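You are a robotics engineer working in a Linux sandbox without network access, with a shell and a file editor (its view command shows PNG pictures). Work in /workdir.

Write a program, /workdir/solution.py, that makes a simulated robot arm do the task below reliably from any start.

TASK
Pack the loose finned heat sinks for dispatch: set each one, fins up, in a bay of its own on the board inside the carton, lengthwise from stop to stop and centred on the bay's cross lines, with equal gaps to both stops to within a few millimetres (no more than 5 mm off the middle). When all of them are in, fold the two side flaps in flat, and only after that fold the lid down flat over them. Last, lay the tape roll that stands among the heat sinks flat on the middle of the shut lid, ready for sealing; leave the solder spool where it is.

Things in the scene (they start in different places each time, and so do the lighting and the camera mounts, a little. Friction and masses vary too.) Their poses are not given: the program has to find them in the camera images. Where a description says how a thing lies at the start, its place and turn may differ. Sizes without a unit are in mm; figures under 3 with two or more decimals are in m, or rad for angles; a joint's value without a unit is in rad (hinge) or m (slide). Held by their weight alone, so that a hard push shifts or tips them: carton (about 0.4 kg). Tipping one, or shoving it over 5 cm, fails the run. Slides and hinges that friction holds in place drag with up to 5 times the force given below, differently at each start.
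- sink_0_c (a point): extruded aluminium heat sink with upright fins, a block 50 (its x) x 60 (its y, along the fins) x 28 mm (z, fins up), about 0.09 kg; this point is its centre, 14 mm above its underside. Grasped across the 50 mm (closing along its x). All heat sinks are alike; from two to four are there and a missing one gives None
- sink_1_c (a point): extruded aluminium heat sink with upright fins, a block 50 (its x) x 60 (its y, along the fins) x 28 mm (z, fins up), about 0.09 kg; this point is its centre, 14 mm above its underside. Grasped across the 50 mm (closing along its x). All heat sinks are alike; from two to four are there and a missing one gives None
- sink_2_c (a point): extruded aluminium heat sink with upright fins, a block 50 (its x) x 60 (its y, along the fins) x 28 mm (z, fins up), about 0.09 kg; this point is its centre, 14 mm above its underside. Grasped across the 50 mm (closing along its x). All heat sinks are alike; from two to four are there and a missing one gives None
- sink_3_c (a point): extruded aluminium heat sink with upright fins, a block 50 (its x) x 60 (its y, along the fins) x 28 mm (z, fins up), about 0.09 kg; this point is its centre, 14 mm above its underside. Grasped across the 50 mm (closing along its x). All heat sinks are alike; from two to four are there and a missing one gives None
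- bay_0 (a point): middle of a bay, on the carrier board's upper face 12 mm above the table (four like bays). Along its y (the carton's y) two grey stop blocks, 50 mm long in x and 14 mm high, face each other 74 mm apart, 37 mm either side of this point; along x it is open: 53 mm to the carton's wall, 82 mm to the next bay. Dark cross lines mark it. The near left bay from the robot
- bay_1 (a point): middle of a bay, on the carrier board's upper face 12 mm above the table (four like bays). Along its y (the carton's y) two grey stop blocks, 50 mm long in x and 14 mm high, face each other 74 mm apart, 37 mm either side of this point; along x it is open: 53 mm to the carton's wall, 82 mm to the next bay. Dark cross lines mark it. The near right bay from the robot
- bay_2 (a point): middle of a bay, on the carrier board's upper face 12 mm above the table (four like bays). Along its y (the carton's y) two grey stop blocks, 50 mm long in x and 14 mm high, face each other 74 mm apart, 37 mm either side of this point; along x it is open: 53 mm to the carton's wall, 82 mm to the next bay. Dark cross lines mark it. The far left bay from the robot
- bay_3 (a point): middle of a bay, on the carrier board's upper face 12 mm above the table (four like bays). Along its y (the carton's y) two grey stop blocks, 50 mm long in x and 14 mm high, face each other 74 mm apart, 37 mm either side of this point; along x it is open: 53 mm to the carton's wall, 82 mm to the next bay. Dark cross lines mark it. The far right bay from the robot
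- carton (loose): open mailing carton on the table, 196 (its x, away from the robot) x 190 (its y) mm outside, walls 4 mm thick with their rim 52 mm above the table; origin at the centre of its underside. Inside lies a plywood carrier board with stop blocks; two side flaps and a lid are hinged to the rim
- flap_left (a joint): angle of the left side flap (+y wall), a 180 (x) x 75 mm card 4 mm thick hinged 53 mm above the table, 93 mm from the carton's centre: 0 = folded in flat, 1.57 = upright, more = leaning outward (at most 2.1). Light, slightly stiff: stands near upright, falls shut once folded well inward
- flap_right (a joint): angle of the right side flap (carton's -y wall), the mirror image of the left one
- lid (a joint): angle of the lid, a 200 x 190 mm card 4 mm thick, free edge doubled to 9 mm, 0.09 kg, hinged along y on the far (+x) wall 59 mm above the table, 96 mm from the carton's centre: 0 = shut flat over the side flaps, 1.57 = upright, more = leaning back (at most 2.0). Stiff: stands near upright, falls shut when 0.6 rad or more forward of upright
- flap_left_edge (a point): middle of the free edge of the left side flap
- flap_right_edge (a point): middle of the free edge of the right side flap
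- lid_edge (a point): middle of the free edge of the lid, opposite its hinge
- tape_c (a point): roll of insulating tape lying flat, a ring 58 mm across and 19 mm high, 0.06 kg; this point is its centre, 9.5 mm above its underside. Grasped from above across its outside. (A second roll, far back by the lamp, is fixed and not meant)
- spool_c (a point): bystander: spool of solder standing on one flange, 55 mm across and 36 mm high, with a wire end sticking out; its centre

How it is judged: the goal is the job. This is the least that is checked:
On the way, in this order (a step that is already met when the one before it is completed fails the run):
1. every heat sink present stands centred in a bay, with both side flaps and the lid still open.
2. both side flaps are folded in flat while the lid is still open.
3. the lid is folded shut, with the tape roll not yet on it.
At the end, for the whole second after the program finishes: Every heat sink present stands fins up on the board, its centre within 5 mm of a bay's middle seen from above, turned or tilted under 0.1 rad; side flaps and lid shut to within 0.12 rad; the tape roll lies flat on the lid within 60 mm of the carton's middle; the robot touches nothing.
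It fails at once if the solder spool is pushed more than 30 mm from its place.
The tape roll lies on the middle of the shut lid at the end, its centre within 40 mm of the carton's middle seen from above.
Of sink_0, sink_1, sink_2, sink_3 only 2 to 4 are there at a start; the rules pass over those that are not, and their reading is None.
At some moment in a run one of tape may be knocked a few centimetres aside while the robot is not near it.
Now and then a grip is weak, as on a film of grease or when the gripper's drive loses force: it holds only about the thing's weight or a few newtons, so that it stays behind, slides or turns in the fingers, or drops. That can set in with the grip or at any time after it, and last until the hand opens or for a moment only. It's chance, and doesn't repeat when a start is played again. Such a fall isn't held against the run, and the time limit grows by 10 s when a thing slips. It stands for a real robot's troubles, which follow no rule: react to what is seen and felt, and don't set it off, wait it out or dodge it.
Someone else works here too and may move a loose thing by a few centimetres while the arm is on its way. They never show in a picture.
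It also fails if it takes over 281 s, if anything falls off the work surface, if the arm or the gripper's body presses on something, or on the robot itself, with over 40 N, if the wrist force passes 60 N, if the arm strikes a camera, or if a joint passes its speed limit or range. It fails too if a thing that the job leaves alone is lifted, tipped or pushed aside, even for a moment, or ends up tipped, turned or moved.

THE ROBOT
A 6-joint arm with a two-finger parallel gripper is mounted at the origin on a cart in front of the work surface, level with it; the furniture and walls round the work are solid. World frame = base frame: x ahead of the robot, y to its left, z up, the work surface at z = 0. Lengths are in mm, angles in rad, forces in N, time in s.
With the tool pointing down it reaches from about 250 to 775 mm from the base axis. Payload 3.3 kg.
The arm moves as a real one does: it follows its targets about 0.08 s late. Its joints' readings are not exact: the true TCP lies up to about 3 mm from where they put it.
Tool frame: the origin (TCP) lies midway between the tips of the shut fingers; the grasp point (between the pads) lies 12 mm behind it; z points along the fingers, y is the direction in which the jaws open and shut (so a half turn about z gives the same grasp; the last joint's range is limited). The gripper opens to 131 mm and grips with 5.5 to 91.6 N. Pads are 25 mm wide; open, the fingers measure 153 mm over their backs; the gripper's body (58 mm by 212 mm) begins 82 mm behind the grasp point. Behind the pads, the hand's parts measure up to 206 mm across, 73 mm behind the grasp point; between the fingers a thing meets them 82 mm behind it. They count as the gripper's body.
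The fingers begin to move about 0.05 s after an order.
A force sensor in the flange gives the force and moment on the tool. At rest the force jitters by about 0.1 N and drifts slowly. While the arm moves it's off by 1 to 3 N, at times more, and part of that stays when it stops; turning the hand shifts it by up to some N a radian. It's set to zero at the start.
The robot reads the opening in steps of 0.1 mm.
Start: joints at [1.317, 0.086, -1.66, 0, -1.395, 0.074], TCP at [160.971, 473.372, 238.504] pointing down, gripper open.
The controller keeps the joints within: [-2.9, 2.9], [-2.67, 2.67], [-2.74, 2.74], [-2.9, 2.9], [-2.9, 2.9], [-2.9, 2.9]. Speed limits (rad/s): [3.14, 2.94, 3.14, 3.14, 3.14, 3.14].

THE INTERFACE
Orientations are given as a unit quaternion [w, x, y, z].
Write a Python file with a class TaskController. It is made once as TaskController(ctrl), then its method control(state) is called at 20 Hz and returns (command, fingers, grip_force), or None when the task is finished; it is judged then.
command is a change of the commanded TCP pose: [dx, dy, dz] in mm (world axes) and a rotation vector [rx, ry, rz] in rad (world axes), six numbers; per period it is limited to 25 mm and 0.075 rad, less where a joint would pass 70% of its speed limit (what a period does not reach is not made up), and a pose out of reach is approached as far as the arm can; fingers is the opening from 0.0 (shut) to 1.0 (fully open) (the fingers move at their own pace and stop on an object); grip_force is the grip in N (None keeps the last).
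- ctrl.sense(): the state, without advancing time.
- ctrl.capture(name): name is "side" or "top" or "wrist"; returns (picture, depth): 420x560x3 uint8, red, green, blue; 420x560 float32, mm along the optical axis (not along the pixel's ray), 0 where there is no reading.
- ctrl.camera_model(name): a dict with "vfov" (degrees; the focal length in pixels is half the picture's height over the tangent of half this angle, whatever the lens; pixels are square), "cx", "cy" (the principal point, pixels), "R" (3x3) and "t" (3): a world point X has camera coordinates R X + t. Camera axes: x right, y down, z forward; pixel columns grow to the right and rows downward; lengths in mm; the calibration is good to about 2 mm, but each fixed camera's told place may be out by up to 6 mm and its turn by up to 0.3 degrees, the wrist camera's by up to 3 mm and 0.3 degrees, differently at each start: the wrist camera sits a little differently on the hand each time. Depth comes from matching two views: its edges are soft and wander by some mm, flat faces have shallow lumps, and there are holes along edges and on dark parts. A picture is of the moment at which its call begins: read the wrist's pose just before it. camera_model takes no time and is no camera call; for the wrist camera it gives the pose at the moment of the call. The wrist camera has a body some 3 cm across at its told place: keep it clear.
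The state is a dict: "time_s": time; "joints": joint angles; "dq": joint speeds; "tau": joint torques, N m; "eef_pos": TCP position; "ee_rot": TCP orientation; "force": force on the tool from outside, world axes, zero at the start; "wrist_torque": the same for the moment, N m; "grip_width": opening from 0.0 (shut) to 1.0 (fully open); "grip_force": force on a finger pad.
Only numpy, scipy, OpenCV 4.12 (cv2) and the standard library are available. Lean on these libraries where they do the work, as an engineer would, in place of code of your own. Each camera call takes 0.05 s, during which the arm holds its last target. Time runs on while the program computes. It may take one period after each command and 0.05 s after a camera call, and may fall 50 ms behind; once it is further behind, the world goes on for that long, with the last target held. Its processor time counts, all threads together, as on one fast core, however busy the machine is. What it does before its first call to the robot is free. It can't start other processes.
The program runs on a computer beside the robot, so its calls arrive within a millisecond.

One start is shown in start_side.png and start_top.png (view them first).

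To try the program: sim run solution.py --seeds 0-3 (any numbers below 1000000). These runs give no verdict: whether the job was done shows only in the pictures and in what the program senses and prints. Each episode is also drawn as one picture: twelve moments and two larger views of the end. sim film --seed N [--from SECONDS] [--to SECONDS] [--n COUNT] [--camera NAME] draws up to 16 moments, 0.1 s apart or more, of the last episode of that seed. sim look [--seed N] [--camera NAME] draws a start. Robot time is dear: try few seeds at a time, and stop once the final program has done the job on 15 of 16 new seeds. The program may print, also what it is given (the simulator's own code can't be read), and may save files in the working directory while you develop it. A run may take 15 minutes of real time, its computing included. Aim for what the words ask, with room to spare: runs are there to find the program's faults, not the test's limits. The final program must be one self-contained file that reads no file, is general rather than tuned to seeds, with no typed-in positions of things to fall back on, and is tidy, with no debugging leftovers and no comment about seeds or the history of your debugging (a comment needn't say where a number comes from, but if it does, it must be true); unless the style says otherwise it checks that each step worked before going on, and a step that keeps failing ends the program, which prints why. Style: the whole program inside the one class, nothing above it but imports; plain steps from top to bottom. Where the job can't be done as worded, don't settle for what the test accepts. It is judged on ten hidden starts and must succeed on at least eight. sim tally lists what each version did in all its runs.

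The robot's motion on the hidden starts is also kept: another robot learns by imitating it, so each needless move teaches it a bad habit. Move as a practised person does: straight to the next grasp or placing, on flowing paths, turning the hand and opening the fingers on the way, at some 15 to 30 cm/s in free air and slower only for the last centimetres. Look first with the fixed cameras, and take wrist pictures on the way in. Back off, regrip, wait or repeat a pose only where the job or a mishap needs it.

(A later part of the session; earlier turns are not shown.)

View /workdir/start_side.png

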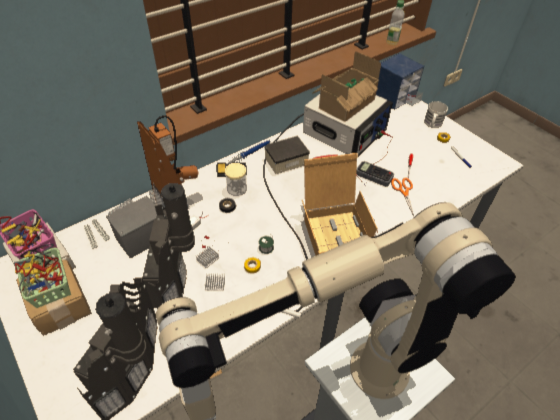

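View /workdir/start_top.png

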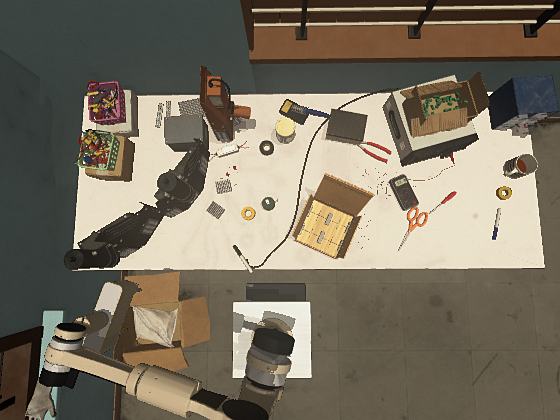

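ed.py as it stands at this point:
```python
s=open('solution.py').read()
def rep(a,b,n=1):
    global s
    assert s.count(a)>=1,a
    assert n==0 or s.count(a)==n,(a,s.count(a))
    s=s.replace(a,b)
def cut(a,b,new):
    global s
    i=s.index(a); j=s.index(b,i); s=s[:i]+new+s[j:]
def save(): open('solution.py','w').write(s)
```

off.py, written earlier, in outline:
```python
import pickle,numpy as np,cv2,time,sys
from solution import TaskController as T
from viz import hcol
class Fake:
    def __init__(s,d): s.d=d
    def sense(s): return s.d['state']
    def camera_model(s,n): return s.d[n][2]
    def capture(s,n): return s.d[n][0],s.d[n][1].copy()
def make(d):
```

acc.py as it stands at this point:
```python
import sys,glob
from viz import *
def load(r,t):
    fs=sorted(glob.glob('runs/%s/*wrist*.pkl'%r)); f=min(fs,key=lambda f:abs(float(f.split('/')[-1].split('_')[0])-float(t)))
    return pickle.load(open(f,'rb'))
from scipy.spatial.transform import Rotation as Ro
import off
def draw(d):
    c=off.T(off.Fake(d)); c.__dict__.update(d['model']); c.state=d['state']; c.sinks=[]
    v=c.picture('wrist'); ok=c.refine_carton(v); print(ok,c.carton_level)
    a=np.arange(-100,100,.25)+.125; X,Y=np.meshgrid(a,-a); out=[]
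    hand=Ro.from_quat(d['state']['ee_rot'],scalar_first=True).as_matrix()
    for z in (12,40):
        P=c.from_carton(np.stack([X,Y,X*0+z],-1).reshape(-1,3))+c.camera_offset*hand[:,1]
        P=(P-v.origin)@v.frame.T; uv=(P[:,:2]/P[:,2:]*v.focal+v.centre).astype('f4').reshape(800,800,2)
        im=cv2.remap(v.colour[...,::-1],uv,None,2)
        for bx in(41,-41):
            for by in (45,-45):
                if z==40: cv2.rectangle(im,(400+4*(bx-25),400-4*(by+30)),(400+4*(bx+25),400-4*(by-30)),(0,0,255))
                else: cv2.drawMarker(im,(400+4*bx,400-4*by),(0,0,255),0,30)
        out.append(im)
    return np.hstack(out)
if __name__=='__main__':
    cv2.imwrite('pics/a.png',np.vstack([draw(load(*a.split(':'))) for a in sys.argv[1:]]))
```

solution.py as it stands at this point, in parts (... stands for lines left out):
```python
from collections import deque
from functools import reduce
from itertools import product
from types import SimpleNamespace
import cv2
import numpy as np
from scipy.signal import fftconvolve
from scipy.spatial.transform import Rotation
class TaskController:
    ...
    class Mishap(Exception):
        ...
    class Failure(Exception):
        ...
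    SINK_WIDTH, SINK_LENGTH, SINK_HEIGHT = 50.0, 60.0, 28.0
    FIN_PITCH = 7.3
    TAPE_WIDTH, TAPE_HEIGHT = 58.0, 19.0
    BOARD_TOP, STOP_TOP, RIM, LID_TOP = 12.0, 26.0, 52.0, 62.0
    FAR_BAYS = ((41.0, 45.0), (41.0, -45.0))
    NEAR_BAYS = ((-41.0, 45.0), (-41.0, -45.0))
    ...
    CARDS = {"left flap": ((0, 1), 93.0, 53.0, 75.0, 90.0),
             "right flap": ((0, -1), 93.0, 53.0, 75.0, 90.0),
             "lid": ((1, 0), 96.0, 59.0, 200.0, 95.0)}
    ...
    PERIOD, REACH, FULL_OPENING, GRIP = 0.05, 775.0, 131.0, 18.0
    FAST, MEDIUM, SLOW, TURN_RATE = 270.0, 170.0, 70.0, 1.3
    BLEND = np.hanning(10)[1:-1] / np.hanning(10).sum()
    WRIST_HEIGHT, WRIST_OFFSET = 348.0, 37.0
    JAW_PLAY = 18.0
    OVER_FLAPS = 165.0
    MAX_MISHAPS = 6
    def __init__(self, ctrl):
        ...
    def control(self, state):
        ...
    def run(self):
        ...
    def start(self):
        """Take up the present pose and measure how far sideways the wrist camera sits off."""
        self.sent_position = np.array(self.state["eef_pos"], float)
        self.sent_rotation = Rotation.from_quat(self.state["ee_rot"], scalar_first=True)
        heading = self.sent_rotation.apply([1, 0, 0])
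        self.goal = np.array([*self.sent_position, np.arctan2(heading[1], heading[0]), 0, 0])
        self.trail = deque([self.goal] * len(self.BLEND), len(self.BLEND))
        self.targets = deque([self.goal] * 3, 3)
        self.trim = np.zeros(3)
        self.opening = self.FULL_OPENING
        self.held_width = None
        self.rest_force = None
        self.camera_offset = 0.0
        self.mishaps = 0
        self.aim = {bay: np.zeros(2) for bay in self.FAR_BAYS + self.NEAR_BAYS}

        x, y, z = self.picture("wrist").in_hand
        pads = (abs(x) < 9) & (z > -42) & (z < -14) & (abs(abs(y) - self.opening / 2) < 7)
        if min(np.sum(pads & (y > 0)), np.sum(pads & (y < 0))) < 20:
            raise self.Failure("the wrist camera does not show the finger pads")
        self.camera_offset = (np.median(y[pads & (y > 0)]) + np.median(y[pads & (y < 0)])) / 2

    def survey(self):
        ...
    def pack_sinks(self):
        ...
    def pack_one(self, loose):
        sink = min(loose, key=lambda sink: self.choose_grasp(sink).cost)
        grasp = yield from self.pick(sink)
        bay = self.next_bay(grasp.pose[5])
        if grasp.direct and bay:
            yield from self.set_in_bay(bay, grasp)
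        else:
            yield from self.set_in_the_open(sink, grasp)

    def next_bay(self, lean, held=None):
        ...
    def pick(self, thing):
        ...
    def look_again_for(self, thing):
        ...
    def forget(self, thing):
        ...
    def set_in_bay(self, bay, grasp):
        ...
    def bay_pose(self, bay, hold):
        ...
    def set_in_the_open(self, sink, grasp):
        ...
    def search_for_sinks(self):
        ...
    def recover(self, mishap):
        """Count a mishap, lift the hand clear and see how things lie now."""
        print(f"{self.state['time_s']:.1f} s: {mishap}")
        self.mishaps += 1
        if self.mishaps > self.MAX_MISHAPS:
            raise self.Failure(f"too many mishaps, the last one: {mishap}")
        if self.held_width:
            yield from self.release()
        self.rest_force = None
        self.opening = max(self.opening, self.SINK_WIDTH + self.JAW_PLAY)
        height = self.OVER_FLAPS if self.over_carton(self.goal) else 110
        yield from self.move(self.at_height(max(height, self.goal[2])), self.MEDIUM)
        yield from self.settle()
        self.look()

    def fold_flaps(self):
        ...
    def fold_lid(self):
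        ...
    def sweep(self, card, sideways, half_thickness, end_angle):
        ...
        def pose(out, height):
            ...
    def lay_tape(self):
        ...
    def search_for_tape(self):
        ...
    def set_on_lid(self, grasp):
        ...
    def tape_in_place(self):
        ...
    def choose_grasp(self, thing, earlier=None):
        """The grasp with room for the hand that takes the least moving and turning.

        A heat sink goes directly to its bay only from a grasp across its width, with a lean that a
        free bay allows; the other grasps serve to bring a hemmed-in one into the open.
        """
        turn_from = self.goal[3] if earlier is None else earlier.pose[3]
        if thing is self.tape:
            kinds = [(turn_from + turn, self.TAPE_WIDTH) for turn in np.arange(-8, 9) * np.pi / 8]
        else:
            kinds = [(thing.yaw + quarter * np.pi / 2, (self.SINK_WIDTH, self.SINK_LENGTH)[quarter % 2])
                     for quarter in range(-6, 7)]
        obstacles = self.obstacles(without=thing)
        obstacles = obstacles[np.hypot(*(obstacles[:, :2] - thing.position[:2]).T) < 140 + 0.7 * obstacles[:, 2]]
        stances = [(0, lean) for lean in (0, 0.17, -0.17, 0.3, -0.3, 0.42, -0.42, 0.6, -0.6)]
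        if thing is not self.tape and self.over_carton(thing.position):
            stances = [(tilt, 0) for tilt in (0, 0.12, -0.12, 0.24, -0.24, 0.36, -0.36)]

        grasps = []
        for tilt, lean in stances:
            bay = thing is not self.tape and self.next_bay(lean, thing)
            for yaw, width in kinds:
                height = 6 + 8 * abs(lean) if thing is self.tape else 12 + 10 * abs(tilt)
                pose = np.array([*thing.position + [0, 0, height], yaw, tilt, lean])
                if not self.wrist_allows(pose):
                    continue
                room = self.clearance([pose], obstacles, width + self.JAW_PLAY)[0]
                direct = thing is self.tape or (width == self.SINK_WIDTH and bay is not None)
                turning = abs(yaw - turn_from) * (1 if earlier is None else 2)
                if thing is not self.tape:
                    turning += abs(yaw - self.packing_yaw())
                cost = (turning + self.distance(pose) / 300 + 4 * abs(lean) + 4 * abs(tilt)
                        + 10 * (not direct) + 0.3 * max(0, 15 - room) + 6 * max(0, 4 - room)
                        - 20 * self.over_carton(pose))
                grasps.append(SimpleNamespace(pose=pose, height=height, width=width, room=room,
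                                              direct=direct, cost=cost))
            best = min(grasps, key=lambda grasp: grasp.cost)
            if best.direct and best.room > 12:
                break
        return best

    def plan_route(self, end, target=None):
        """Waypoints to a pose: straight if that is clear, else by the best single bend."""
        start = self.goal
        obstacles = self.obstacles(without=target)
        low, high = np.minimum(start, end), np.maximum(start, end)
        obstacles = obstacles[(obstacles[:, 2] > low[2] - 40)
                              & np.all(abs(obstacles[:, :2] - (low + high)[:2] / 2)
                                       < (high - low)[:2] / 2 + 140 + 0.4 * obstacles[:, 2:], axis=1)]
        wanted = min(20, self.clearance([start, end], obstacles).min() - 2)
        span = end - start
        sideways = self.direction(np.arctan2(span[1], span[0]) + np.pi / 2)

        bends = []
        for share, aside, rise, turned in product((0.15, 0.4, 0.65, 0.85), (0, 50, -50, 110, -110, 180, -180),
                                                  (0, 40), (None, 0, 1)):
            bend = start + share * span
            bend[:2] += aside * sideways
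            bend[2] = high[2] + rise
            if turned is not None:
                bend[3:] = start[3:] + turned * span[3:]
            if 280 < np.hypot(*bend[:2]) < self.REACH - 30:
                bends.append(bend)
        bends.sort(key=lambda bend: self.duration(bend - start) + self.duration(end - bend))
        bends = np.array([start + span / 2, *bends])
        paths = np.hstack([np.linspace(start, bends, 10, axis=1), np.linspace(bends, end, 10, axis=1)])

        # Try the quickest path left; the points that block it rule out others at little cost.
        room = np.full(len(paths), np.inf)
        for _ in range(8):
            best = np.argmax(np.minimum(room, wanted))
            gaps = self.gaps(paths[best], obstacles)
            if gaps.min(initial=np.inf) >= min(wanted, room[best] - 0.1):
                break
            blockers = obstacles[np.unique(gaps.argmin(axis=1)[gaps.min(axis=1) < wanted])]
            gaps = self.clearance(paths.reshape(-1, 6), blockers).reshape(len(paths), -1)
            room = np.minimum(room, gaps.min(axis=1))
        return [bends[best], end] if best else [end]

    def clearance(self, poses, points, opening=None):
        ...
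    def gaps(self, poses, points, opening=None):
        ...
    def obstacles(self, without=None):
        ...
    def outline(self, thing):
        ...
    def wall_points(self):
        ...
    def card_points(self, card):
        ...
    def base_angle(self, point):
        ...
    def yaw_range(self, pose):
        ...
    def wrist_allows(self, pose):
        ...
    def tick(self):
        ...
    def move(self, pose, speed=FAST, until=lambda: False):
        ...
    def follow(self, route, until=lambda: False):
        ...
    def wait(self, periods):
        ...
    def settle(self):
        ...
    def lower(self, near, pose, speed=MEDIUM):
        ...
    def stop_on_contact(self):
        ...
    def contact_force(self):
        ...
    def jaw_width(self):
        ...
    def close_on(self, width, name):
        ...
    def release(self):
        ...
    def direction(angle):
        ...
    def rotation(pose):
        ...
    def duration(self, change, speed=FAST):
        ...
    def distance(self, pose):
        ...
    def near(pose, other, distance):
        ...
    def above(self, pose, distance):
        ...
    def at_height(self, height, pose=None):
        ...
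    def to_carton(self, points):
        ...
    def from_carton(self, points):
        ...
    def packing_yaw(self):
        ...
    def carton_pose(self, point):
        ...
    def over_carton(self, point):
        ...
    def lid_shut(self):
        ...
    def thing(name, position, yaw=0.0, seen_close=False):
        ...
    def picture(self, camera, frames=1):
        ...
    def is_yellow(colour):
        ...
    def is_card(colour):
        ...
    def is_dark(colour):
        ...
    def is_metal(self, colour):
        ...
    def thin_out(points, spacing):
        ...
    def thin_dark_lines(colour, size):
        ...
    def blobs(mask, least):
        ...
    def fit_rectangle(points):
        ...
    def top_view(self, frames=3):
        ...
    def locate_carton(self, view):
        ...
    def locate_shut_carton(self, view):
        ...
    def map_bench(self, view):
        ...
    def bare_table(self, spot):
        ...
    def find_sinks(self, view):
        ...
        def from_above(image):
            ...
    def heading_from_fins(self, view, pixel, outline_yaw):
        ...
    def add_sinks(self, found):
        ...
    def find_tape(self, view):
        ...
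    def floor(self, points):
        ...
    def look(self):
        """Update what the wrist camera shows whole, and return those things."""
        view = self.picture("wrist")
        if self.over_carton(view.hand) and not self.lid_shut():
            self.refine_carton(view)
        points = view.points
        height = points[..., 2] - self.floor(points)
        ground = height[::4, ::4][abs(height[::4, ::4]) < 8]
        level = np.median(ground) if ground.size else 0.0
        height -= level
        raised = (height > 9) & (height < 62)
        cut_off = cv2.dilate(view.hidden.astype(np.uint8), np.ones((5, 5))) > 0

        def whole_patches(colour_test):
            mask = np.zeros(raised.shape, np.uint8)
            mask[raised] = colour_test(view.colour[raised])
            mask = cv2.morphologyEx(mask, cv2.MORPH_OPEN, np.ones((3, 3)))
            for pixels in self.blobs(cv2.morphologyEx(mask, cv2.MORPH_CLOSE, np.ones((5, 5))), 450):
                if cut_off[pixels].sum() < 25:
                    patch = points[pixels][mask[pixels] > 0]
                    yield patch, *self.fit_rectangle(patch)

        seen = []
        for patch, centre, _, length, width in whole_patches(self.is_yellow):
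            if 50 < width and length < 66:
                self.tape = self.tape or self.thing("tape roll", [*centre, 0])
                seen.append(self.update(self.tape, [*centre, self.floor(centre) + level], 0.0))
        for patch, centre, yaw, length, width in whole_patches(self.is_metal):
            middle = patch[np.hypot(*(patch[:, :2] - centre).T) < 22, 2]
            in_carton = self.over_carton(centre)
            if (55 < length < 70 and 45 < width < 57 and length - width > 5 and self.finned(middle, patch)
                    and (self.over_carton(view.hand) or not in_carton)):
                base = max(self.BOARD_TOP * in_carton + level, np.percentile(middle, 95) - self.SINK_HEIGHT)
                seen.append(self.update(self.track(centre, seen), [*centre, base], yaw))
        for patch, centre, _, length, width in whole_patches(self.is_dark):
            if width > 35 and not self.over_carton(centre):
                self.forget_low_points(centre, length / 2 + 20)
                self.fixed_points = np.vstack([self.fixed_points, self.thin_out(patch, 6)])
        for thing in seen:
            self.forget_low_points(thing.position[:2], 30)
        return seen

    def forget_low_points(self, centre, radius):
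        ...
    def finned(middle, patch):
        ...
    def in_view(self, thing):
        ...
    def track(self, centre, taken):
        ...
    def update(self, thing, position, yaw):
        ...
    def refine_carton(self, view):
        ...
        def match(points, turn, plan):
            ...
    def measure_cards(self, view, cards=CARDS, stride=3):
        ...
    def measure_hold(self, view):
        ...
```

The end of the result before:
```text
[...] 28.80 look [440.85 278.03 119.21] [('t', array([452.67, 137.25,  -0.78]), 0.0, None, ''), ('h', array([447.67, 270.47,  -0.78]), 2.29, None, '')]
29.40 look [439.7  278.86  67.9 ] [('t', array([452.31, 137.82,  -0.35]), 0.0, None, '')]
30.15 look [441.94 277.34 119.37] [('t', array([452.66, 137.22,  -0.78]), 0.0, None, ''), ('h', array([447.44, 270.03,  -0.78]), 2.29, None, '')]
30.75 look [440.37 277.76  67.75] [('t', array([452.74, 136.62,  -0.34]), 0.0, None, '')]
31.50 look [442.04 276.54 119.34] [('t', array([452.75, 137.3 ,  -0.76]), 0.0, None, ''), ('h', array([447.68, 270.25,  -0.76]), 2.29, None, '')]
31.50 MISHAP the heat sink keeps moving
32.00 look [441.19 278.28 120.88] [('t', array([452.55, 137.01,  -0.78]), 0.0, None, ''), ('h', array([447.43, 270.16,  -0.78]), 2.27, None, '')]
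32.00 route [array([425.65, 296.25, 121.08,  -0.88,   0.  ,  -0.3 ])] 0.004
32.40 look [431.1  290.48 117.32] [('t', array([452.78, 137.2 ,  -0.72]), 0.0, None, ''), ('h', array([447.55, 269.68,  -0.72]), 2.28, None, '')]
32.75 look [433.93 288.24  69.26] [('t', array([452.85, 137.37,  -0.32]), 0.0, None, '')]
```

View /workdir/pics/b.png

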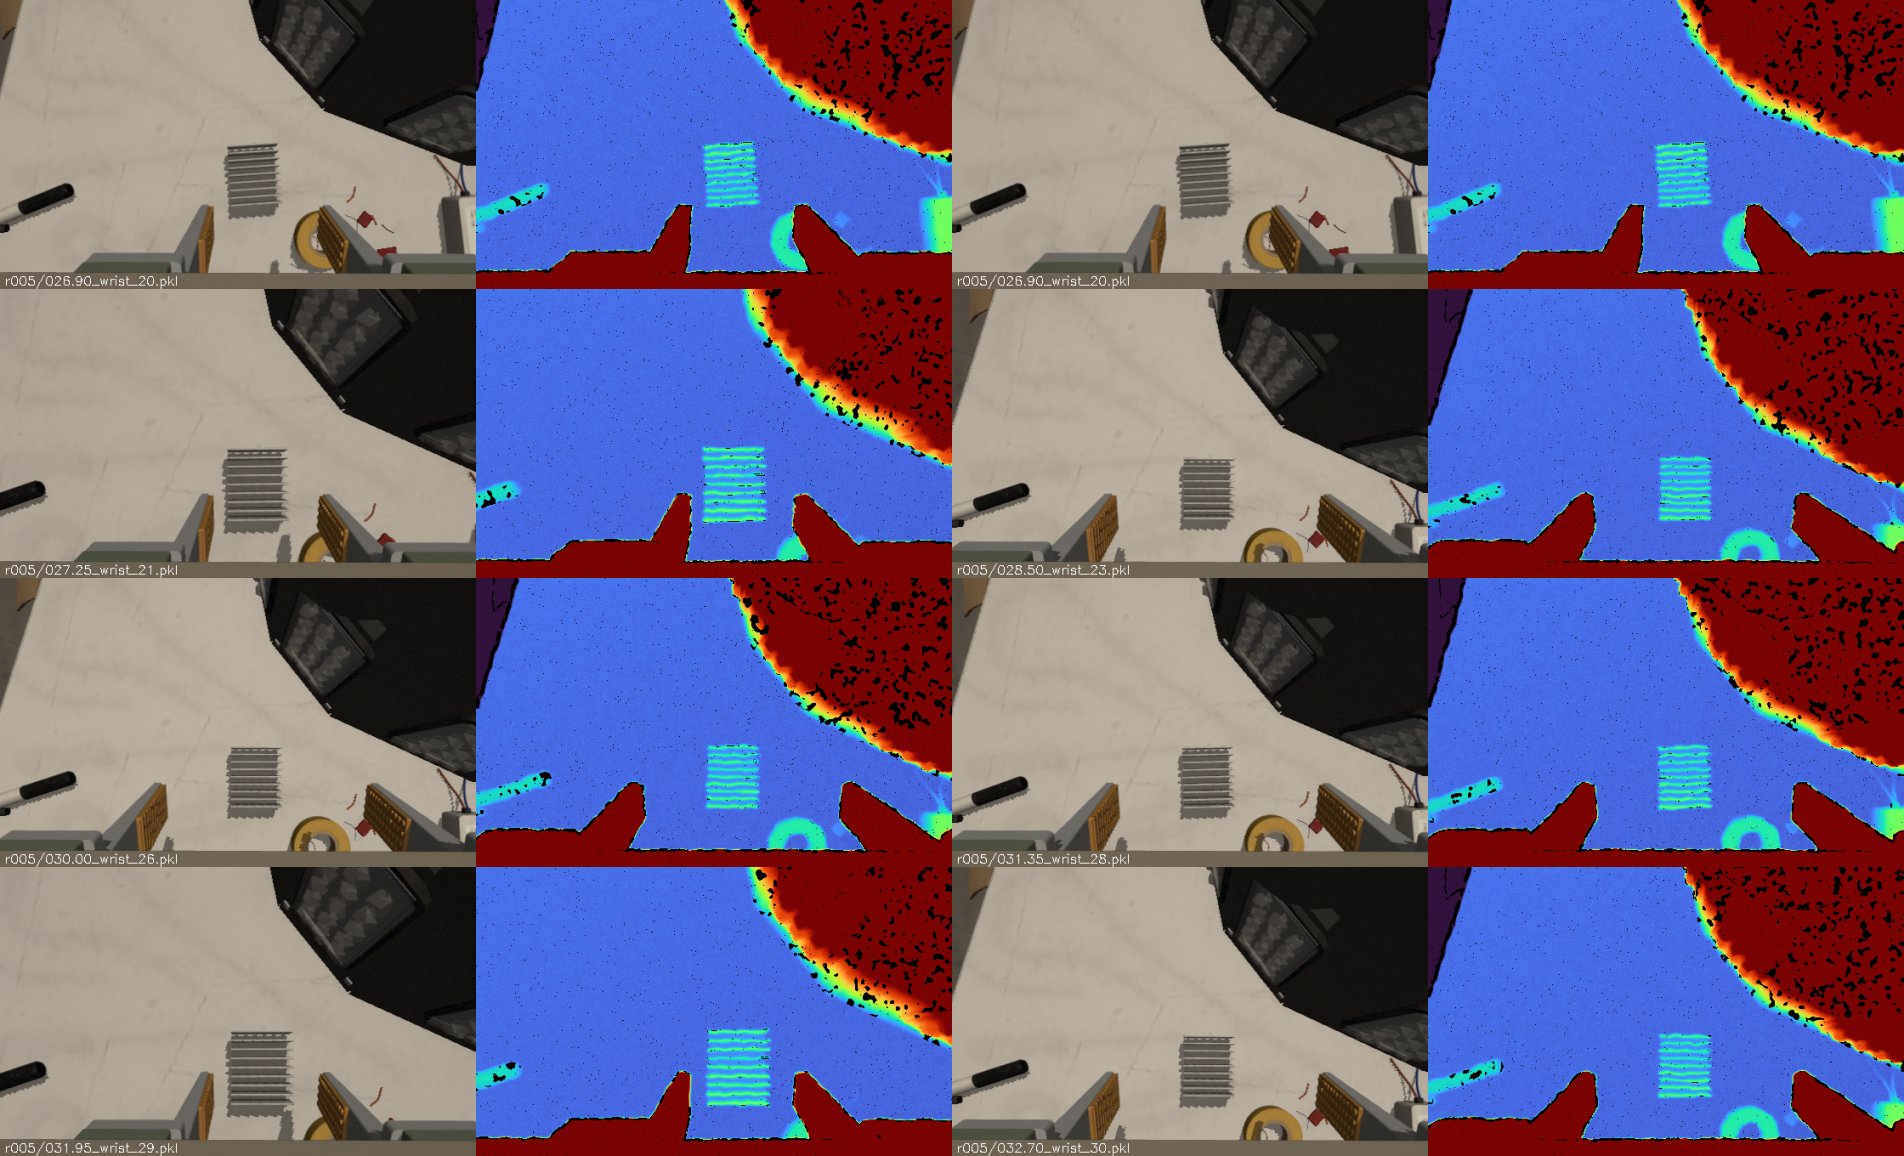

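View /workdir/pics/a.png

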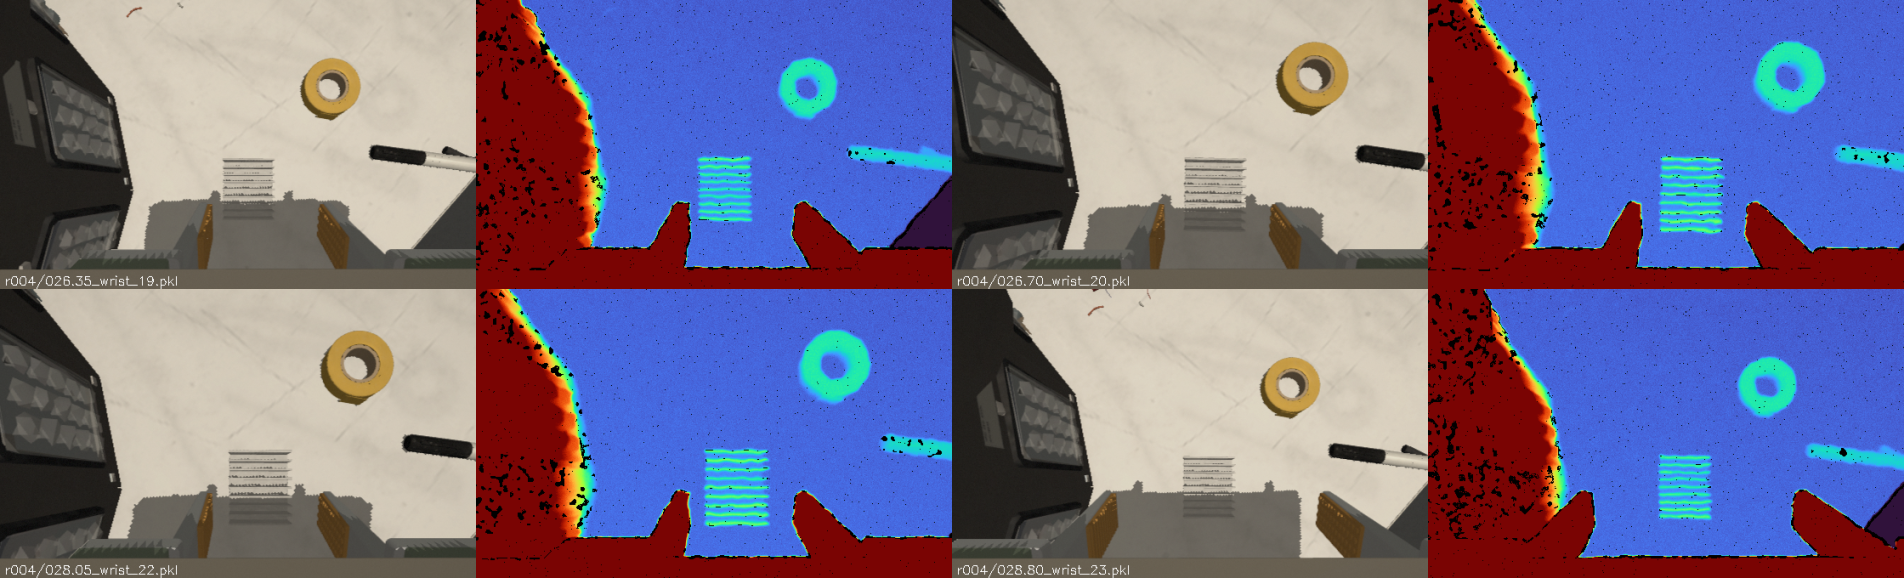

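```bash
cd /workdir; cat > p6.py <<'E'
from ed import *
rep('''            mask = cv2.morphologyEx(mask, cv2.MORPH_OPEN, np.ones((3, 3)))
            for pixels in self.blobs(cv2.morphologyEx(mask, cv2.MORPH_CLOSE, np.ones((5, 5))), 450):
''','''            filled = cv2.morphologyEx(cv2.medianBlur(mask, 3), cv2.MORPH_CLOSE, np.ones((7, 7)))
            for pixels in self.blobs(cv2.morphologyEx(filled, cv2.MORPH_OPEN, np.ones((7, 7))), 450):
''')
rep("raised = (height > 9)","raised = (height > 8)")
cut("        grasps = []\n","    def plan_route",'''        grasps = []
        for (tilt, lean), (yaw, width) in product(stances, kinds):
            height = 6 + 8 * abs(lean) if thing is self.tape else 12 + 10 * abs(tilt)
            pose = np.array([*thing.position + [0, 0, height], yaw, tilt, lean])
            if not self.wrist_allows(pose):
                continue
            direct = thing is self.tape or (width == self.SINK_WIDTH and bool(self.next_bay(lean, thing)))
            turning = abs(yaw - turn_from) + (thing is not self.tape) * abs(yaw - self.packing_yaw())
            cost = turning + 5 * abs(lean) + 5 * abs(tilt) + 10 * (not direct)
            if earlier is not None:
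                cost += 3 * abs(pose - earlier.pose)[3:].sum()
            grasps.append(SimpleNamespace(pose=pose, height=height, width=width, direct=direct, cost=cost))

        best = None
        for grasp in sorted(grasps, key=lambda grasp: grasp.cost):
            if best and grasp.cost >= best.cost:
                break
            grasp.room = self.clearance([grasp.pose], obstacles, grasp.width + self.JAW_PLAY)[0]
            grasp.cost += 0.25 * max(0, 14 - grasp.room) + 6 * max(0, 4 - grasp.room)
            if not best or grasp.cost < best.cost:
                best = grasp
        return best

''')
rep('''        sink = min(loose, key=lambda sink: self.choose_grasp(sink).cost)
''','''        """Take a heat sink that is astray in the carton first, else the one easiest to get at."""
        strays = [sink for sink in loose if self.over_carton(sink.position)]
        sink = min(strays or loose,
                   key=lambda sink: self.choose_grasp(sink).cost + self.distance(sink.position) / 300)
''')
save()
E
python3 p6.py; cat > replay.py <<'E'
import sys,glob
from off import *
for r in sys.argv[1:]:
  for f in sorted(glob.glob('runs/%s/*wrist*'%r))[1:]:
    d=pickle.load(open(f,'rb'))
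    if d['model']['held_width']: continue
    c=T(Fake(d)); c.__dict__.update(d['model']); c.state=d['state']; c.sinks=[];c.tape=None;c.sink_count=0;c.fixed_points=np.zeros((0,3))
    R=[];fr=c.fit_rectangle
    def g(p): q=fr(p); R.append(q); return q
    c.fit_rectangle=g
    S=c.look(); o=[]
    for q in R:
        m=[s for s in S if np.allclose(s.position[:2],q[0])]
        o.append('%s(%.0f,%.0f %.1fx%.1f)'%(m[0].name[0].upper() if m else '?',*q[0],q[2],q[3]))
    print(f[5:16],'z%3.0f'%d['state']['eef_pos'][2],*o)
E
python3 replay.py r004 r005 r006 r000| cut -c1-200
```

```text
r004/002.74 z125 T(454,138 54.3x52.6) H(573,-3 62.9x54.3) H(423,47 63.5x50.5) ?(304,105 80.4x18.2) ?(358,144 48.2x13.4)
r004/003.19 z 68 T(454,138 54.4x53.1) H(423,47 64.1x50.2) ?(305,105 81.9x18.6) ?(351,138 26.7x12.9)
r004/009.39 z100 H(455,-224 61.0x52.2)
r004/010.64 z125 H(571,4 64.3x50.9)
r004/011.04 z 70 H(571,3 63.5x50.7)
r004/016.39 z101 ?(752,-463 78.0x16.2) H(430,-310 61.4x51.9)
r004/018.34 z123 ?(674,63 27.8x17.3) H(567,132 68.2x51.5) ?(670,60 49.3x49.3)
r004/018.80 z 69 ?(672,69 28.0x26.2) H(567,130 64.9x52.0) ?(450,145 30.6x17.0) ?(670,60 50.6x49.6)
r004/024.25 z 95 ?(412,-333 27.1x10.7) ?(432,-301 49.4x39.9) H(456,-225 61.1x53.5) H(376,-202 61.8x50.4)
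r004/026.35 z118 T(453,137 53.7x53.0) ?(564,321 38.7x9.6) H(448,270 63.4x50.5) ?(635,288 63.7x3.6) ?(355,143 47.7x12.4) ?(539,350 39.6x5.8)
r004/026.70 z 72 T(453,136 55.1x52.9) ?(452,127 28.4x11.6) ?(579,310 73.4x10.9) H(447,270 63.4x49.8) ?(641,286 71.8x4.5) ?(356,143 49.0x12.5) ?(543,347 45.0x6.8)
r004/027.45 z119 T(452,137 54.4x53.4) H(447,270 61.9x50.3) ?(628,289 46.3x4.4) ?(356,144 49.8x12.7)
r004/028.05 z 68 T(453,137 55.0x53.0) ?(452,127 28.8x11.9) ?(578,310 72.0x10.9) H(447,270 63.0x49.8) ?(643,285 64.9x4.4) ?(356,143 49.5x12.9)
r004/028.80 z119 T(453,137 54.3x52.6) H(448,271 63.1x50.2) ?(628,289 47.0x3.5) ?(364,149 30.7x12.8) ?(539,350 38.0x5.4)
r004/029.40 z 68 T(452,138 56.3x54.2) ?(452,127 28.8x12.5) ?(578,310 72.7x10.3) H(448,269 62.9x49.9) ?(639,286 69.2x4.3) ?(356,143 49.5x13.0)
r004/030.15 z119 T(453,137 53.6x53.1) H(447,270 62.5x50.4) ?(633,288 52.2x4.1) ?(361,148 35.8x12.1)
r004/030.75 z 68 T(453,138 56.4x53.2) ?(451,127 28.9x12.6) ?(578,310 72.7x10.3) H(448,270 63.3x49.0) ?(661,281 43.4x5.1) ?(630,288 48.7x4.5) ?(356,143 49.5x13.0)
r004/031.50 z119 T(453,137 53.8x52.9) H(448,270 62.7x50.4) ?(641,287 69.6x4.1)
r004/032.00 z121 T(453,137 54.4x53.0) H(448,270 62.7x49.7)
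r004/032.40 z117 T(453,137 55.2x52.7) H(448,270 62.8x51.0) ?(355,144 49.0x12.3) ?(539,351 40.9x6.5)
r004/032.75 z 69 T(453,137 55.0x52.9) ?(452,127 29.5x13.3) ?(579,310 73.6x11.5) H(448,270 63.5x49.9) ?(630,288 46.1x3.6) ?(356,143 50.3x12.8) ?(542,347 44.6x4.9)
r004/033.50 z119 T(453,137 54.5x52.9) H(448,270 63.3x50.9) ?(356,144 44.5x12.7)
r004/034.10 z 68 T(453,137 54.3x53.1) ?(452,128 29.2x12.8) ?(578,311 71.4x11.4) H(448,270 62.7x49.9) ?(624,289 39.0x3.7) ?(356,144 49.7x12.9)
r004/034.85 z119 T(453,137 54.2x52.9) H(447,271 63.8x50.1) ?(356,144 49.3x12.9)
r004/035.45 z 68 T(453,136 55.6x53.0) ?(452,127 28.6x11.5) ?(579,310 73.6x11.4) H(448,270 63.4x49.9) ?(623,290 37.3x3.8) ?(356,143 49.5x12.6)
r004/036.20 z119 T(453,137 54.6x53.0) H(447,270 62.6x50.6) ?(626,289 40.2x5.0) ?(361,148 32.1x12.1) ?(538,352 43.1x6.4)
r004/036.80 z 67 T(452,138 56.6x53.4) ?(452,127 28.8x12.1) ?(578,310 72.3x10.3) H(448,270 63.2x49.6) ?(620,290 32.2x3.5) ?(356,143 49.5x12.8)
r004/037.55 z119 T(453,137 54.0x53.3) H(447,271 63.2x49.4) ?(641,286 68.1x4.6)
r004/038.05 z121 T(453,137 54.8x53.0) H(448,270 62.7x50.5) ?(625,290 40.3x3.9) ?(357,144 48.8x12.2)
r004/038.45 z119 T(452,137 54.7x54.1) H(448,270 63.6x50.6) ?(356,144 49.3x13.0) ?(539,351 43.2x7.1)
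r004/038.80 z 69 T(453,137 55.5x52.6) ?(452,128 29.4x12.8) ?(579,310 73.1x10.9) H(448,269 63.3x50.0) ?(356,144 51.1x12.9) ?(537,354 53.0x8.2)
r004/039.55 z119 T(453,137 53.3x53.1) H(447,270 63.9x50.3) ?(356,144 49.3x12.7)
r004/040.05 z120 T(453,137 53.8x52.8) H(448,271 62.5x49.8) ?(357,145 40.8x12.8)
r004/040.45 z120 T(447,138 55.6x53.4) H(448,270 63.6x50.1) ?(355,144 48.7x11.7) ?(540,350 39.9x7.6)
r004/040.80 z 70 T(407,134 54.8x53.3) ?(579,310 72.8x9.9) ?(405,124 29.4x13.0) H(448,269 63.4x50.4) ?(355,143 49.6x13.1) ?(540,351 61.2x8.1)
r004/041.55 z120 T(407,135 54.7x52.9) H(447,271 63.9x49.8) ?(540,349 34.8x4.3)
r004/042.15 z 68 T(407,134 54.8x53.3) ?(405,124 28.6x11.7) ?(578,310 72.3x10.8) H(448,270 62.7x49.4) ?(630,288 46.7x4.4) ?(356,143 49.7x12.9) ?(539,352 49.8x7.7)
r004/042.90 z120 T(407,135 54.3x53.3) H(447,270 63.3x50.4) ?(356,144 48.9x12.6) ?(538,351 34.7x5.0)
r004/043.50 z 68 T(407,134 54.8x53.4) ?(404,125 29.3x13.1) ?(578,311 71.6x11.0) H(447,270 62.8x49.9) ?(624,290 39.8x3.3) ?(352,141 40.7x12.4)
r004/044.25 z120 T(407,135 54.5x53.3) H(448,271 63.3x50.8) ?(356,144 49.3x12.9) ?(539,350 37.0x5.4)
r004/044.85 z 68 T(407,134 55.3x53.4) ?(404,124 28.5x12.7) ?(577,310 70.4x9.9) H(448,270 62.9x49.7) ?(623,290 34.6x3.8) ?(346,137 27.4x11.9)
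r004/045.60 z119 T(407,134 54.2x52.8) H(447,271 62.5x49.9) ?(356,144 50.0x12.8) ?(540,348 37.8x4.8)
r004/046.10 z121 T(407,134 53.8x53.1) H(448,270 62.7x50.2) ?(352,141 40.7x11.4) ?(540,349 35.3x4.6)
r004/046.50 z118 T(407,134 55.8x53.0) H(448,269 64.2x49.9) ?(356,144 48.7x12.6) ?(539,351 42.2x6.3)
r004/046.85 z 69 T(407,133 54.3x53.2) ?(579,310 73.2x10.9) ?(404,124 29.4x12.6) H(448,270 63.1x50.0) ?(633,288 55.8x3.9) ?(368,152 22.7x13.2) ?(346,136 26.5x12.7) ?(538,353 53.1x8.2)
r004/047.60 z119 T(407,135 53.8x53.2) H(447,271 61.8x50.0) ?(642,286 69.9x4.5) ?(362,149 31.6x12.8)
r004/048.20 z 68 T(407,134 56.4x53.6) ?(405,124 29.0x12.4) ?(578,310 71.9x10.5) H(447,270 63.2x50.2) ?(648,283 66.4x4.7) ?(622,290 32.0x3.6) ?(356,144 50.3x12.8)
r004/048.95 z119 T(407,135 54.2x52.9) H(447,271 63.2x50.3) ?(641,286 69.5x4.6) ?(359,146 39.1x12.6)
r004/049.55 z 68 T(407,134 54.9x53.4) ?(579,310 72.7x11.5) ?(405,124 29.1x12.8) H(447,270 63.6x50.4) ?(661,281 39.5x4.4) ?(630,288 50.1x4.1) ?(356,144 49.7x12.7)
r004/050.30 z119 T(407,135 54.3x53.0) H(447,270 62.5x50.1) ?(626,289 45.0x3.8) ?(356,144 48.4x12.6)
r004/050.90 z 68 T(407,134 55.2x54.0) ?(578,310 72.0x10.6) ?(405,125 28.8x12.6) H(448,270 63.5x49.4) ?(640,286 68.6x4.5) ?(365,149 27.9x12.5)
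r004/051.65 z119 T(407,134 55.2x53.5) H(448,270 62.8x50.3) ?(356,143 48.9x12.3) ?(539,350 37.9x5.7)
r004/052.15 z121 T(407,134 54.9x53.5) H(447,270 63.4x49.7) ?(629,289 47.6x3.5) ?(539,350 37.7x5.3)
r004/052.55 z117 T(406,135 55.9x54.2) H(448,269 63.4x49.7) ?(358,145 41.4x12.6) ?(539,352 43.3x7.0)
r004/052.90 z 69 T(407,134 55.8x54.2) ?(404,125 29.6x13.5) ?(578,310 72.4x11.3) H(448,270 62.1x49.6) ?(629,288 46.2x4.0) ?(356,144 50.7x12.8) ?(537,354 53.5x8.5)
r004/053.65 z119 T(407,135 54.4x53.1) H(447,270 63.3x50.1) ?(356,144 48.2x11.9)
r004/054.15 z120 T(407,135 54.8x52.9) H(448,271 63.0x50.2) ?(631,288 51.2x4.1) ?(363,149 33.7x12.7)
r004/054.55 z119 T(407,134 55.8x52.8) H(447,270 63.5x50.5) ?(354,143 44.3x12.8) ?(537,353 47.6x8.1)
r004/054.90 z 70 T(407,134 55.7x54.5) ?(579,310 73.2x10.8) ?(404,124 29.1x12.8) H(448,269 62.1x50.0) ?(649,283 62.2x3.8) ?(620,290 28.1x2.8) ?(360,146 38.3x12.5) ?(539,353 56.3x7.9)
r004/055.65 z120 T(407,134 54.2x53.4) H(447,271 62.9x49.8) ?(356,144 48.4x13.2) ?(539,350 37.5x5.3)
r004/056.25 z 67 T(407,134 54.6x53.3) ?(405,125 29.4x12.9) ?(578,309 72.3x10.2) H(448,270 63.2x49.5) ?(645,285 79.1x5.2) ?(352,141 38.0x13.0)
r004/057.00 z119 T(407,134 54.7x52.7) H(447,271 63.4x50.4) ?(353,142 41.1x12.5) ?(540,348 33.8x4.3)
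r004/057.60 z 68 T(407,134 55.2x53.3) ?(578,310 71.3x10.5) ?(405,124 29.1x12.5) H(448,270 63.5x49.2) ?(650,284 62.2x1.6) ?(351,140 38.7x12.4) ?(549,339 41.4x6.8) ?(526,366 26.7x6.1)
r004/058.35 z120 T(407,134 54.2x53.1) H(448,270 61.9x49.9) ?(628,289 46.9x3.9) ?(539,351 37.6x5.8)
r004/058.95 z 68 T(407,134 55.3x53.2) ?(578,310 72.5x9.7) ?(404,125 29.0x12.7) H(448,270 62.6x49.5) ?(643,285 74.2x4.9) ?(362,147 34.9x13.0)
r004/059.70 z119 T(407,135 55.1x53.7) H(448,270 63.3x50.4) ?(356,144 49.5x12.8) ?(539,349 38.5x4.9)
r005/000.70 z239 H(369,342 61.9x56.1) ?(412,505 38.7x4.5)
r005/001.70 z127 ?(502,394 29.6x10.6) H(366,348 62.8x50.1) ?(504,418 26.2x13.2)
r005/002.05 z 75 ?(507,387 47.9x10.3) H(366,348 62.9x50.5)
r005/008.45 z 99 H(489,-299 61.2x50.8)
r005/010.20 z124 T(639,160 57.8x52.3) ?(654,76 21.6x15.0) H(503,93 63.8x50.4) H(559,214 66.6x52.9) ?(648,74 50.0x47.9)
r005/010.60 z 69 T(639,158 55.7x52.5) ?(645,165 30.8x16.1) H(503,91 62.1x50.8)
r005/016.35 z100 H(453,-380 61.8x51.3)
r005/018.05 z125 T(641,161 58.5x52.3) ?(654,76 23.9x15.5) H(543,-26 64.7x50.9) ?(650,75 50.1x49.3)
r005/018.45 z 69 ?(654,75 23.4x14.2) H(543,-27 63.5x50.8) ?(650,73 50.3x49.4)
r005/023.65 z 95 H(450,-382 61.6x48.7) H(412,-265 62.6x50.7) H(489,-300 60.8x51.8)
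r005/026.90 z118 ?(580,309 44.4x7.0) H(561,207 61.8x49.0) ?(639,287 83.3x7.5)
r005/027.25 z 72 ?(577,311 49.7x8.6) ?(685,267 28.0x6.6) H(561,207 62.1x49.1) ?(641,286 78.6x6.7)
r005/028.00 z119 ?(637,170 53.1x26.0) H(561,206 62.5x49.0) ?(541,349 44.2x5.4) ?(636,287 72.4x6.8) ?(351,138 34.0x12.7)
r005/028.50 z120 ?(637,169 53.4x26.5) H(561,206 62.3x49.4) ?(542,349 46.2x5.7) ?(613,292 32.4x7.6) ?(656,280 45.6x7.9) ?(366,148 28.8x12.2)
r005/028.90 z119 ?(623,159 43.9x19.4) H(561,207 62.3x49.2) ?(541,349 46.6x7.1) ?(640,287 82.0x8.3) ?(351,137 30.8x12.5)
r005/029.25 z 71 ?(577,311 48.9x8.8) H(561,207 62.0x49.2) ?(637,288 88.9x9.8)
r005/030.00 z120 ?(637,169 53.5x27.8) H(561,206 62.4x49.3) ?(640,286 78.3x6.9) ?(356,141 44.3x12.7)
r005/030.60 z 68 ?(576,310 49.3x5.7) ?(684,267 26.4x5.9) H(561,206 61.8x49.8) ?(633,289 83.7x9.6)
r005/031.35 z119 ?(637,169 53.6x29.1) H(561,206 61.7x49.8) ?(542,348 44.4x5.4) ?(640,286 75.1x7.0) ?(362,145 40.4x13.1)
r005/031.95 z 67 ?(576,310 49.1x6.7) ?(685,267 28.2x6.2) H(561,206 61.6x48.8) ?(640,288 94.5x10.0)
r005/032.70 z119 ?(637,169 53.2x28.0) H(561,207 62.2x49.4) ?(542,349 46.7x5.0) ?(639,287 81.8x8.1)
r005/033.30 z 68 ?(576,310 49.6x6.4) ?(683,268 24.3x6.0) H(561,206 62.3x49.8) ?(638,288 94.0x9.7) ?(371,151 21.6x12.5)
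r005/034.05 z119 ?(638,169 54.4x28.4) H(561,206 63.0x49.3) ?(543,347 41.3x5.2) ?(618,292 41.8x6.6) ?(656,280 46.2x8.3) ?(358,143 49.4x12.7)
r005/034.55 z120 ?(637,170 53.5x27.8) H(562,206 61.6x49.0) ?(542,349 47.7x5.4) ?(630,289 63.4x7.3)
r005/034.95 z120 ?(623,160 43.1x17.4) H(561,207 62.5x49.1) ?(539,351 41.5x7.0) ?(612,293 32.0x7.7) ?(653,282 38.0x3.9)
r005/035.35 z 65 ?(578,311 48.7x10.7) H(561,206 62.8x49.5) ?(641,286 87.1x8.2)
r005/036.10 z120 ?(638,169 53.4x27.1) H(561,206 62.7x48.9) ?(542,349 37.3x4.1) ?(624,290 43.0x5.8) ?(660,280 39.5x5.9) ?(360,144 46.2x13.4)
r005/036.70 z 68 ?(576,310 49.4x6.6) ?(685,268 27.8x7.1) H(561,206 62.1x49.0) ?(646,285 85.8x6.7)
r005/037.45 z120 ?(637,170 53.1x26.4) H(561,206 62.9x49.1) ?(542,349 44.7x5.0) ?(638,287 79.7x8.2)
r005/038.05 z 68 ?(576,310 49.1x7.5) ?(683,267 24.1x5.4) H(562,206 61.9x49.2) ?(629,291 103.9x13.6)
r005/038.80 z120 H(561,207 62.3x49.3) ?(538,354 39.7x4.6) ?(641,286 75.1x7.3) ?(358,143 49.9x12.9)
r005/039.40 z 69 ?(576,310 49.2x6.1) ?(683,268 24.6x6.4) H(561,206 62.9x49.8) ?(640,286 83.4x7.1)
r005/040.15 z120 ?(637,168 53.6x30.0) H(561,206 62.6x49.4) ?(638,286 72.9x7.2) ?(358,143 49.8x13.4)
r005/040.65 z120 H(561,206 62.9x49.9) ?(537,354 37.5x5.6) ?(638,287 80.0x7.8) ?(358,143 49.6x13.0)
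r005/041.05 z119 H(561,208 62.6x48.9) ?(638,287 82.6x8.1)
r005/041.45 z 65 ?(577,311 49.5x8.4) H(561,206 62.5x49.8) ?(631,290 101.4x13.6)
r005/042.20 z120 ?(637,170 53.1x26.0) H(561,206 62.9x49.9) ?(618,293 38.5x6.3) ?(654,282 36.6x5.2) ?(356,141 31.5x13.0)
r005/042.80 z 68 ?(576,310 48.8x7.3) ?(684,268 25.6x6.7) H(561,206 62.6x48.7) ?(640,286 83.5x7.2)
r005/043.55 z119 ?(637,168 53.8x28.6) H(561,206 62.9x49.3) ?(540,350 49.6x5.4) ?(638,287 81.0x8.2) ?(358,143 49.6x12.8)
r005/044.05 z120 ?(638,169 54.1x29.2) H(561,207 62.3x49.6) ?(538,353 44.9x5.0) ?(632,288 65.0x7.1) ?(358,143 49.0x12.9)
r005/044.45 z120 H(561,207 62.4x48.9) ?(540,350 45.6x6.7) ?(639,287 81.8x8.5) ?(359,142 48.7x12.7)
r005/044.85 z 65 ?(578,312 48.6x10.8) H(561,206 62.8x49.5) ?(640,287 101.7x10.8) ?(370,150 22.7x13.0)
r005/045.60 z120 ?(638,169 53.9x28.4) H(561,207 62.4x49.3) ?(544,346 37.4x4.0) ?(640,286 76.1x7.5)
r005/046.20 z 68 ?(576,310 51.1x6.9) ?(682,268 22.6x5.8) H(561,206 62.2x49.5) ?(634,290 106.7x12.6)
r005/046.95 z120 H(561,206 62.0x49.2) ?(542,348 41.8x4.9) ?(639,286 77.3x6.6) ?(359,143 49.1x12.8)
r005/047.55 z 67 ?(576,310 49.6x6.9) ?(685,268 27.4x6.4) H(561,206 62.3x49.5) ?(631,291 107.7x13.7) ?(368,149 28.4x12.9)
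r005/048.30 z120 ?(637,169 53.4x26.7) H(561,206 62.8x49.3) ?(541,349 46.5x5.3) ?(639,287 80.2x7.8) ?(357,142 46.9x12.3)
r005/048.90 z 69 ?(576,310 49.2x6.0) ?(684,267 25.9x5.8) H(562,206 61.8x49.5) ?(639,289 102.4x11.2)
r005/049.65 z120 ?(638,169 54.1x27.9) H(561,206 62.6x50.1) ?(544,347 39.6x5.3) ?(638,287 80.8x7.9) ?(362,145 40.1x13.2)
r005/050.15 z120 ?(638,169 53.5x28.4) H(561,207 62.8x49.5) ?(540,351 47.4x5.3) ?(642,286 73.1x5.2) ?(367,148 27.7x12.7)
r005/050.55 z119 H(561,208 62.2x49.1) ?(541,349 46.1x7.4) ?(640,287 82.4x9.4) ?(365,146 37.4x11.3)
r005/050.90 z 70 ?(577,311 48.1x8.5) H(562,207 62.0x49.6) ?(622,293 84.5x12.8) ?(673,276 33.8x8.3)
r005/051.65 z120 ?(637,170 53.4x26.5) H(561,207 62.1x48.5) ?(543,348 42.1x5.3) ?(637,287 73.5x6.8) ?(358,143 49.8x12.9)
r005/052.25 z 67 ?(576,310 49.6x6.6) ?(684,267 25.4x6.3) H(562,206 62.5x49.4) ?(642,287 97.9x10.2)
r005/053.00 z119 ?(637,169 53.4x27.0) H(561,206 62.9x49.6) ?(640,286 73.3x7.5) ?(351,138 33.4x12.3)
r005/053.60 z 67 ?(576,311 49.3x7.5) ?(684,267 27.0x5.8) H(561,206 61.8x49.7) ?(633,291 110.5x13.1)
r005/054.35 z119 ?(637,169 53.1x28.6) H(561,207 62.5x49.7) ?(540,351 48.1x5.6) ?(638,287 77.6x7.0) ?(358,143 50.0x13.0)
r005/054.95 z 68 ?(576,310 49.9x6.2) ?(683,268 23.5x5.2) H(561,206 62.4x48.9) ?(628,292 101.8x12.3)
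r005/055.70 z119 ?(637,169 53.5x27.4) H(561,207 62.9x49.5) ?(541,350 49.5x4.6) ?(639,287 81.1x8.0) ?(358,143 48.8x12.5)
r005/056.20 z119 ?(637,170 53.8x27.7) H(561,207 62.0x49.0) ?(540,351 44.5x6.0) ?(639,287 78.4x8.0) ?(363,146 38.1x12.7)
r005/056.60 z121 ?(624,160 43.4x18.4) H(561,207 62.2x49.4) ?(537,353 33.8x6.9) ?(640,287 84.5x8.9) ?(359,143 50.8x12.0)
r005/056.95 z 71 ?(577,311 49.0x8.3) H(561,207 62.3x49.3) ?(643,287 106.2x10.7) ?(368,148 29.0x13.2)
r005/057.70 z120 ?(637,169 52.9x26.6) H(561,206 62.3x49.0) ?(639,286 78.0x6.1) ?(352,139 34.9x13.0)
r005/058.30 z 67 ?(576,310 51.4x5.8) ?(684,268 25.0x5.4) H(561,206 62.8x49.4) ?(644,285 86.8x7.6)
r005/059.05 z120 ?(637,170 53.2x26.3) H(561,207 62.6x49.2) ?(541,349 47.8x5.1) ?(644,285 66.6x5.7) ?(349,137 29.1x13.4)
r006/002.16 z128 T(536,119 55.1x54.0) H(393,232 64.3x50.8)
r006/002.56 z 69 H(394,234 60.3x50.6)
r006/008.88 z 96 H(420,-236 62.2x50.2)
r006/010.12 z124 H(546,-18 61.9x49.8)
r006/010.53 z 69 H(545,-18 62.1x50.5)
r006/015.88 z 96 H(387,-321 62.3x50.6)
r006/019.82 z122 ?(411,-370 188.3x22.7)
r006/023.02 z175
r006/023.47 z171
r006/025.82 z131
r006/027.17 z117 T(604,100 54.2x52.7) ?(645,36 24.7x14.4) ?(796,16 57.2x54.3) ?(641,33 50.0x49.0)
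r006/027.77 z 60 T(605,100 54.7x52.8) ?(644,35 26.8x16.2) ?(769,11 38.7x6.7) ?(642,33 49.7x49.5)
r006/032.82 z149 T(443,-292 56.4x53.9)
r000/002.33 z156 T(561,118 53.4x52.4) H(450,274 62.7x49.8) ?(452,146 49.5x48.9) ?(313,110 54.6x18.4)
r000/002.83 z134 T(562,119 53.3x52.7) ?(453,147 51.4x49.9) H(696,27 62.9x55.1) ?(304,105 78.7x17.7) ?(358,143 49.4x13.9)
r000/003.42 z167 T(561,120 52.9x52.7) ?(453,149 52.1x48.8) H(696,28 62.5x52.3) H(566,2 64.4x49.6) ?(358,143 46.1x14.6)
r000/003.62 z167 T(562,120 53.2x52.6) ?(453,148 52.7x50.0) H(696,28 62.2x52.9) H(566,2 64.4x50.3) ?(359,143 50.1x14.0)
r000/003.98 z117 T(562,120 53.0x52.7) ?(452,151 57.0x50.8) H(696,28 62.6x53.0) H(567,3 61.5x49.9) ?(473,141 26.1x11.9) ?(437,142 36.2x20.5)
r000/010.22 z 97 H(472,-181 61.5x51.8)
r000/011.53 z138 ?(830,-64 70.5x25.8) ?(796,17 50.4x45.9) ?(799,14 61.1x51.5)
r000/012.12 z166 ?(829,-62 68.2x21.9) H(695,38 64.2x49.7) ?(798,20 58.0x56.0)
r000/012.72 z112 ?(832,-59 74.3x30.5) H(694,36 61.9x51.0) ?(797,20 54.8x54.7)
r000/018.48 z 99 H(458,-269 60.6x51.2)
r000/020.48 z129 T(562,122 56.5x53.4) ?(323,121 129.1x17.9) ?(453,149 50.6x49.0) ?(451,281 70.9x51.6) ?(676,280 52.4x6.9)
r000/020.88 z105 H(451,278 64.1x51.0)
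r000/026.62 z 95 ?(460,-258 49.8x37.5) H(393,-168 60.6x50.6) H(473,-182 60.2x52.7)
r000/028.23 z134 T(561,122 54.5x52.5)
r000/028.82 z168 T(560,122 53.1x51.9) ?(454,145 41.4x27.3) ?(631,291 73.9x7.5) ?(458,150 49.1x36.0)
r000/029.27 z151 T(560,122 53.8x52.8) ?(466,144 40.1x22.8) ?(634,290 69.8x5.5) ?(466,149 42.4x21.5)
r000/029.88 z165 T(561,122 53.8x52.0) ?(702,270 66.2x9.8) ?(632,291 63.8x6.6)
r000/030.38 z164 T(561,123 55.0x52.7) ?(702,269 66.5x9.0) ?(568,321 73.6x9.2) ?(451,138 57.7x28.4) ?(629,293 81.7x9.8) ?(468,154 40.1x16.1)
r000/031.98 z231 H(457,-270 59.8x49.2) H(472,-180 61.6x50.1) H(393,-165 61.9x50.4)
r000/032.92 z183 ?(392,-168 60.9x50.0) ?(472,-183 61.0x52.0)
r000/033.42 z140 ?(324,120 123.4x17.1)
r000/034.02 z166 ?(325,122 122.5x16.8)
r000/034.52 z166 ?(325,120 124.7x16.5) ?(448,157 49.7x25.0)
r000/038.52 z136 ?(467,-207 50.7x9.9) ?(389,-193 48.8x9.0)
r000/038.58 z146
r000/040.17 z138
r000/041.83 z133 ?(619,-91 33.0x22.0)
r000/042.58 z152
r000/043.02 z130 T(536,88 56.1x53.3)
r000/043.38 z107 T(535,88 54.0x53.1)
r000/048.17 z152 T(425,-218 53.0x52.0)
```

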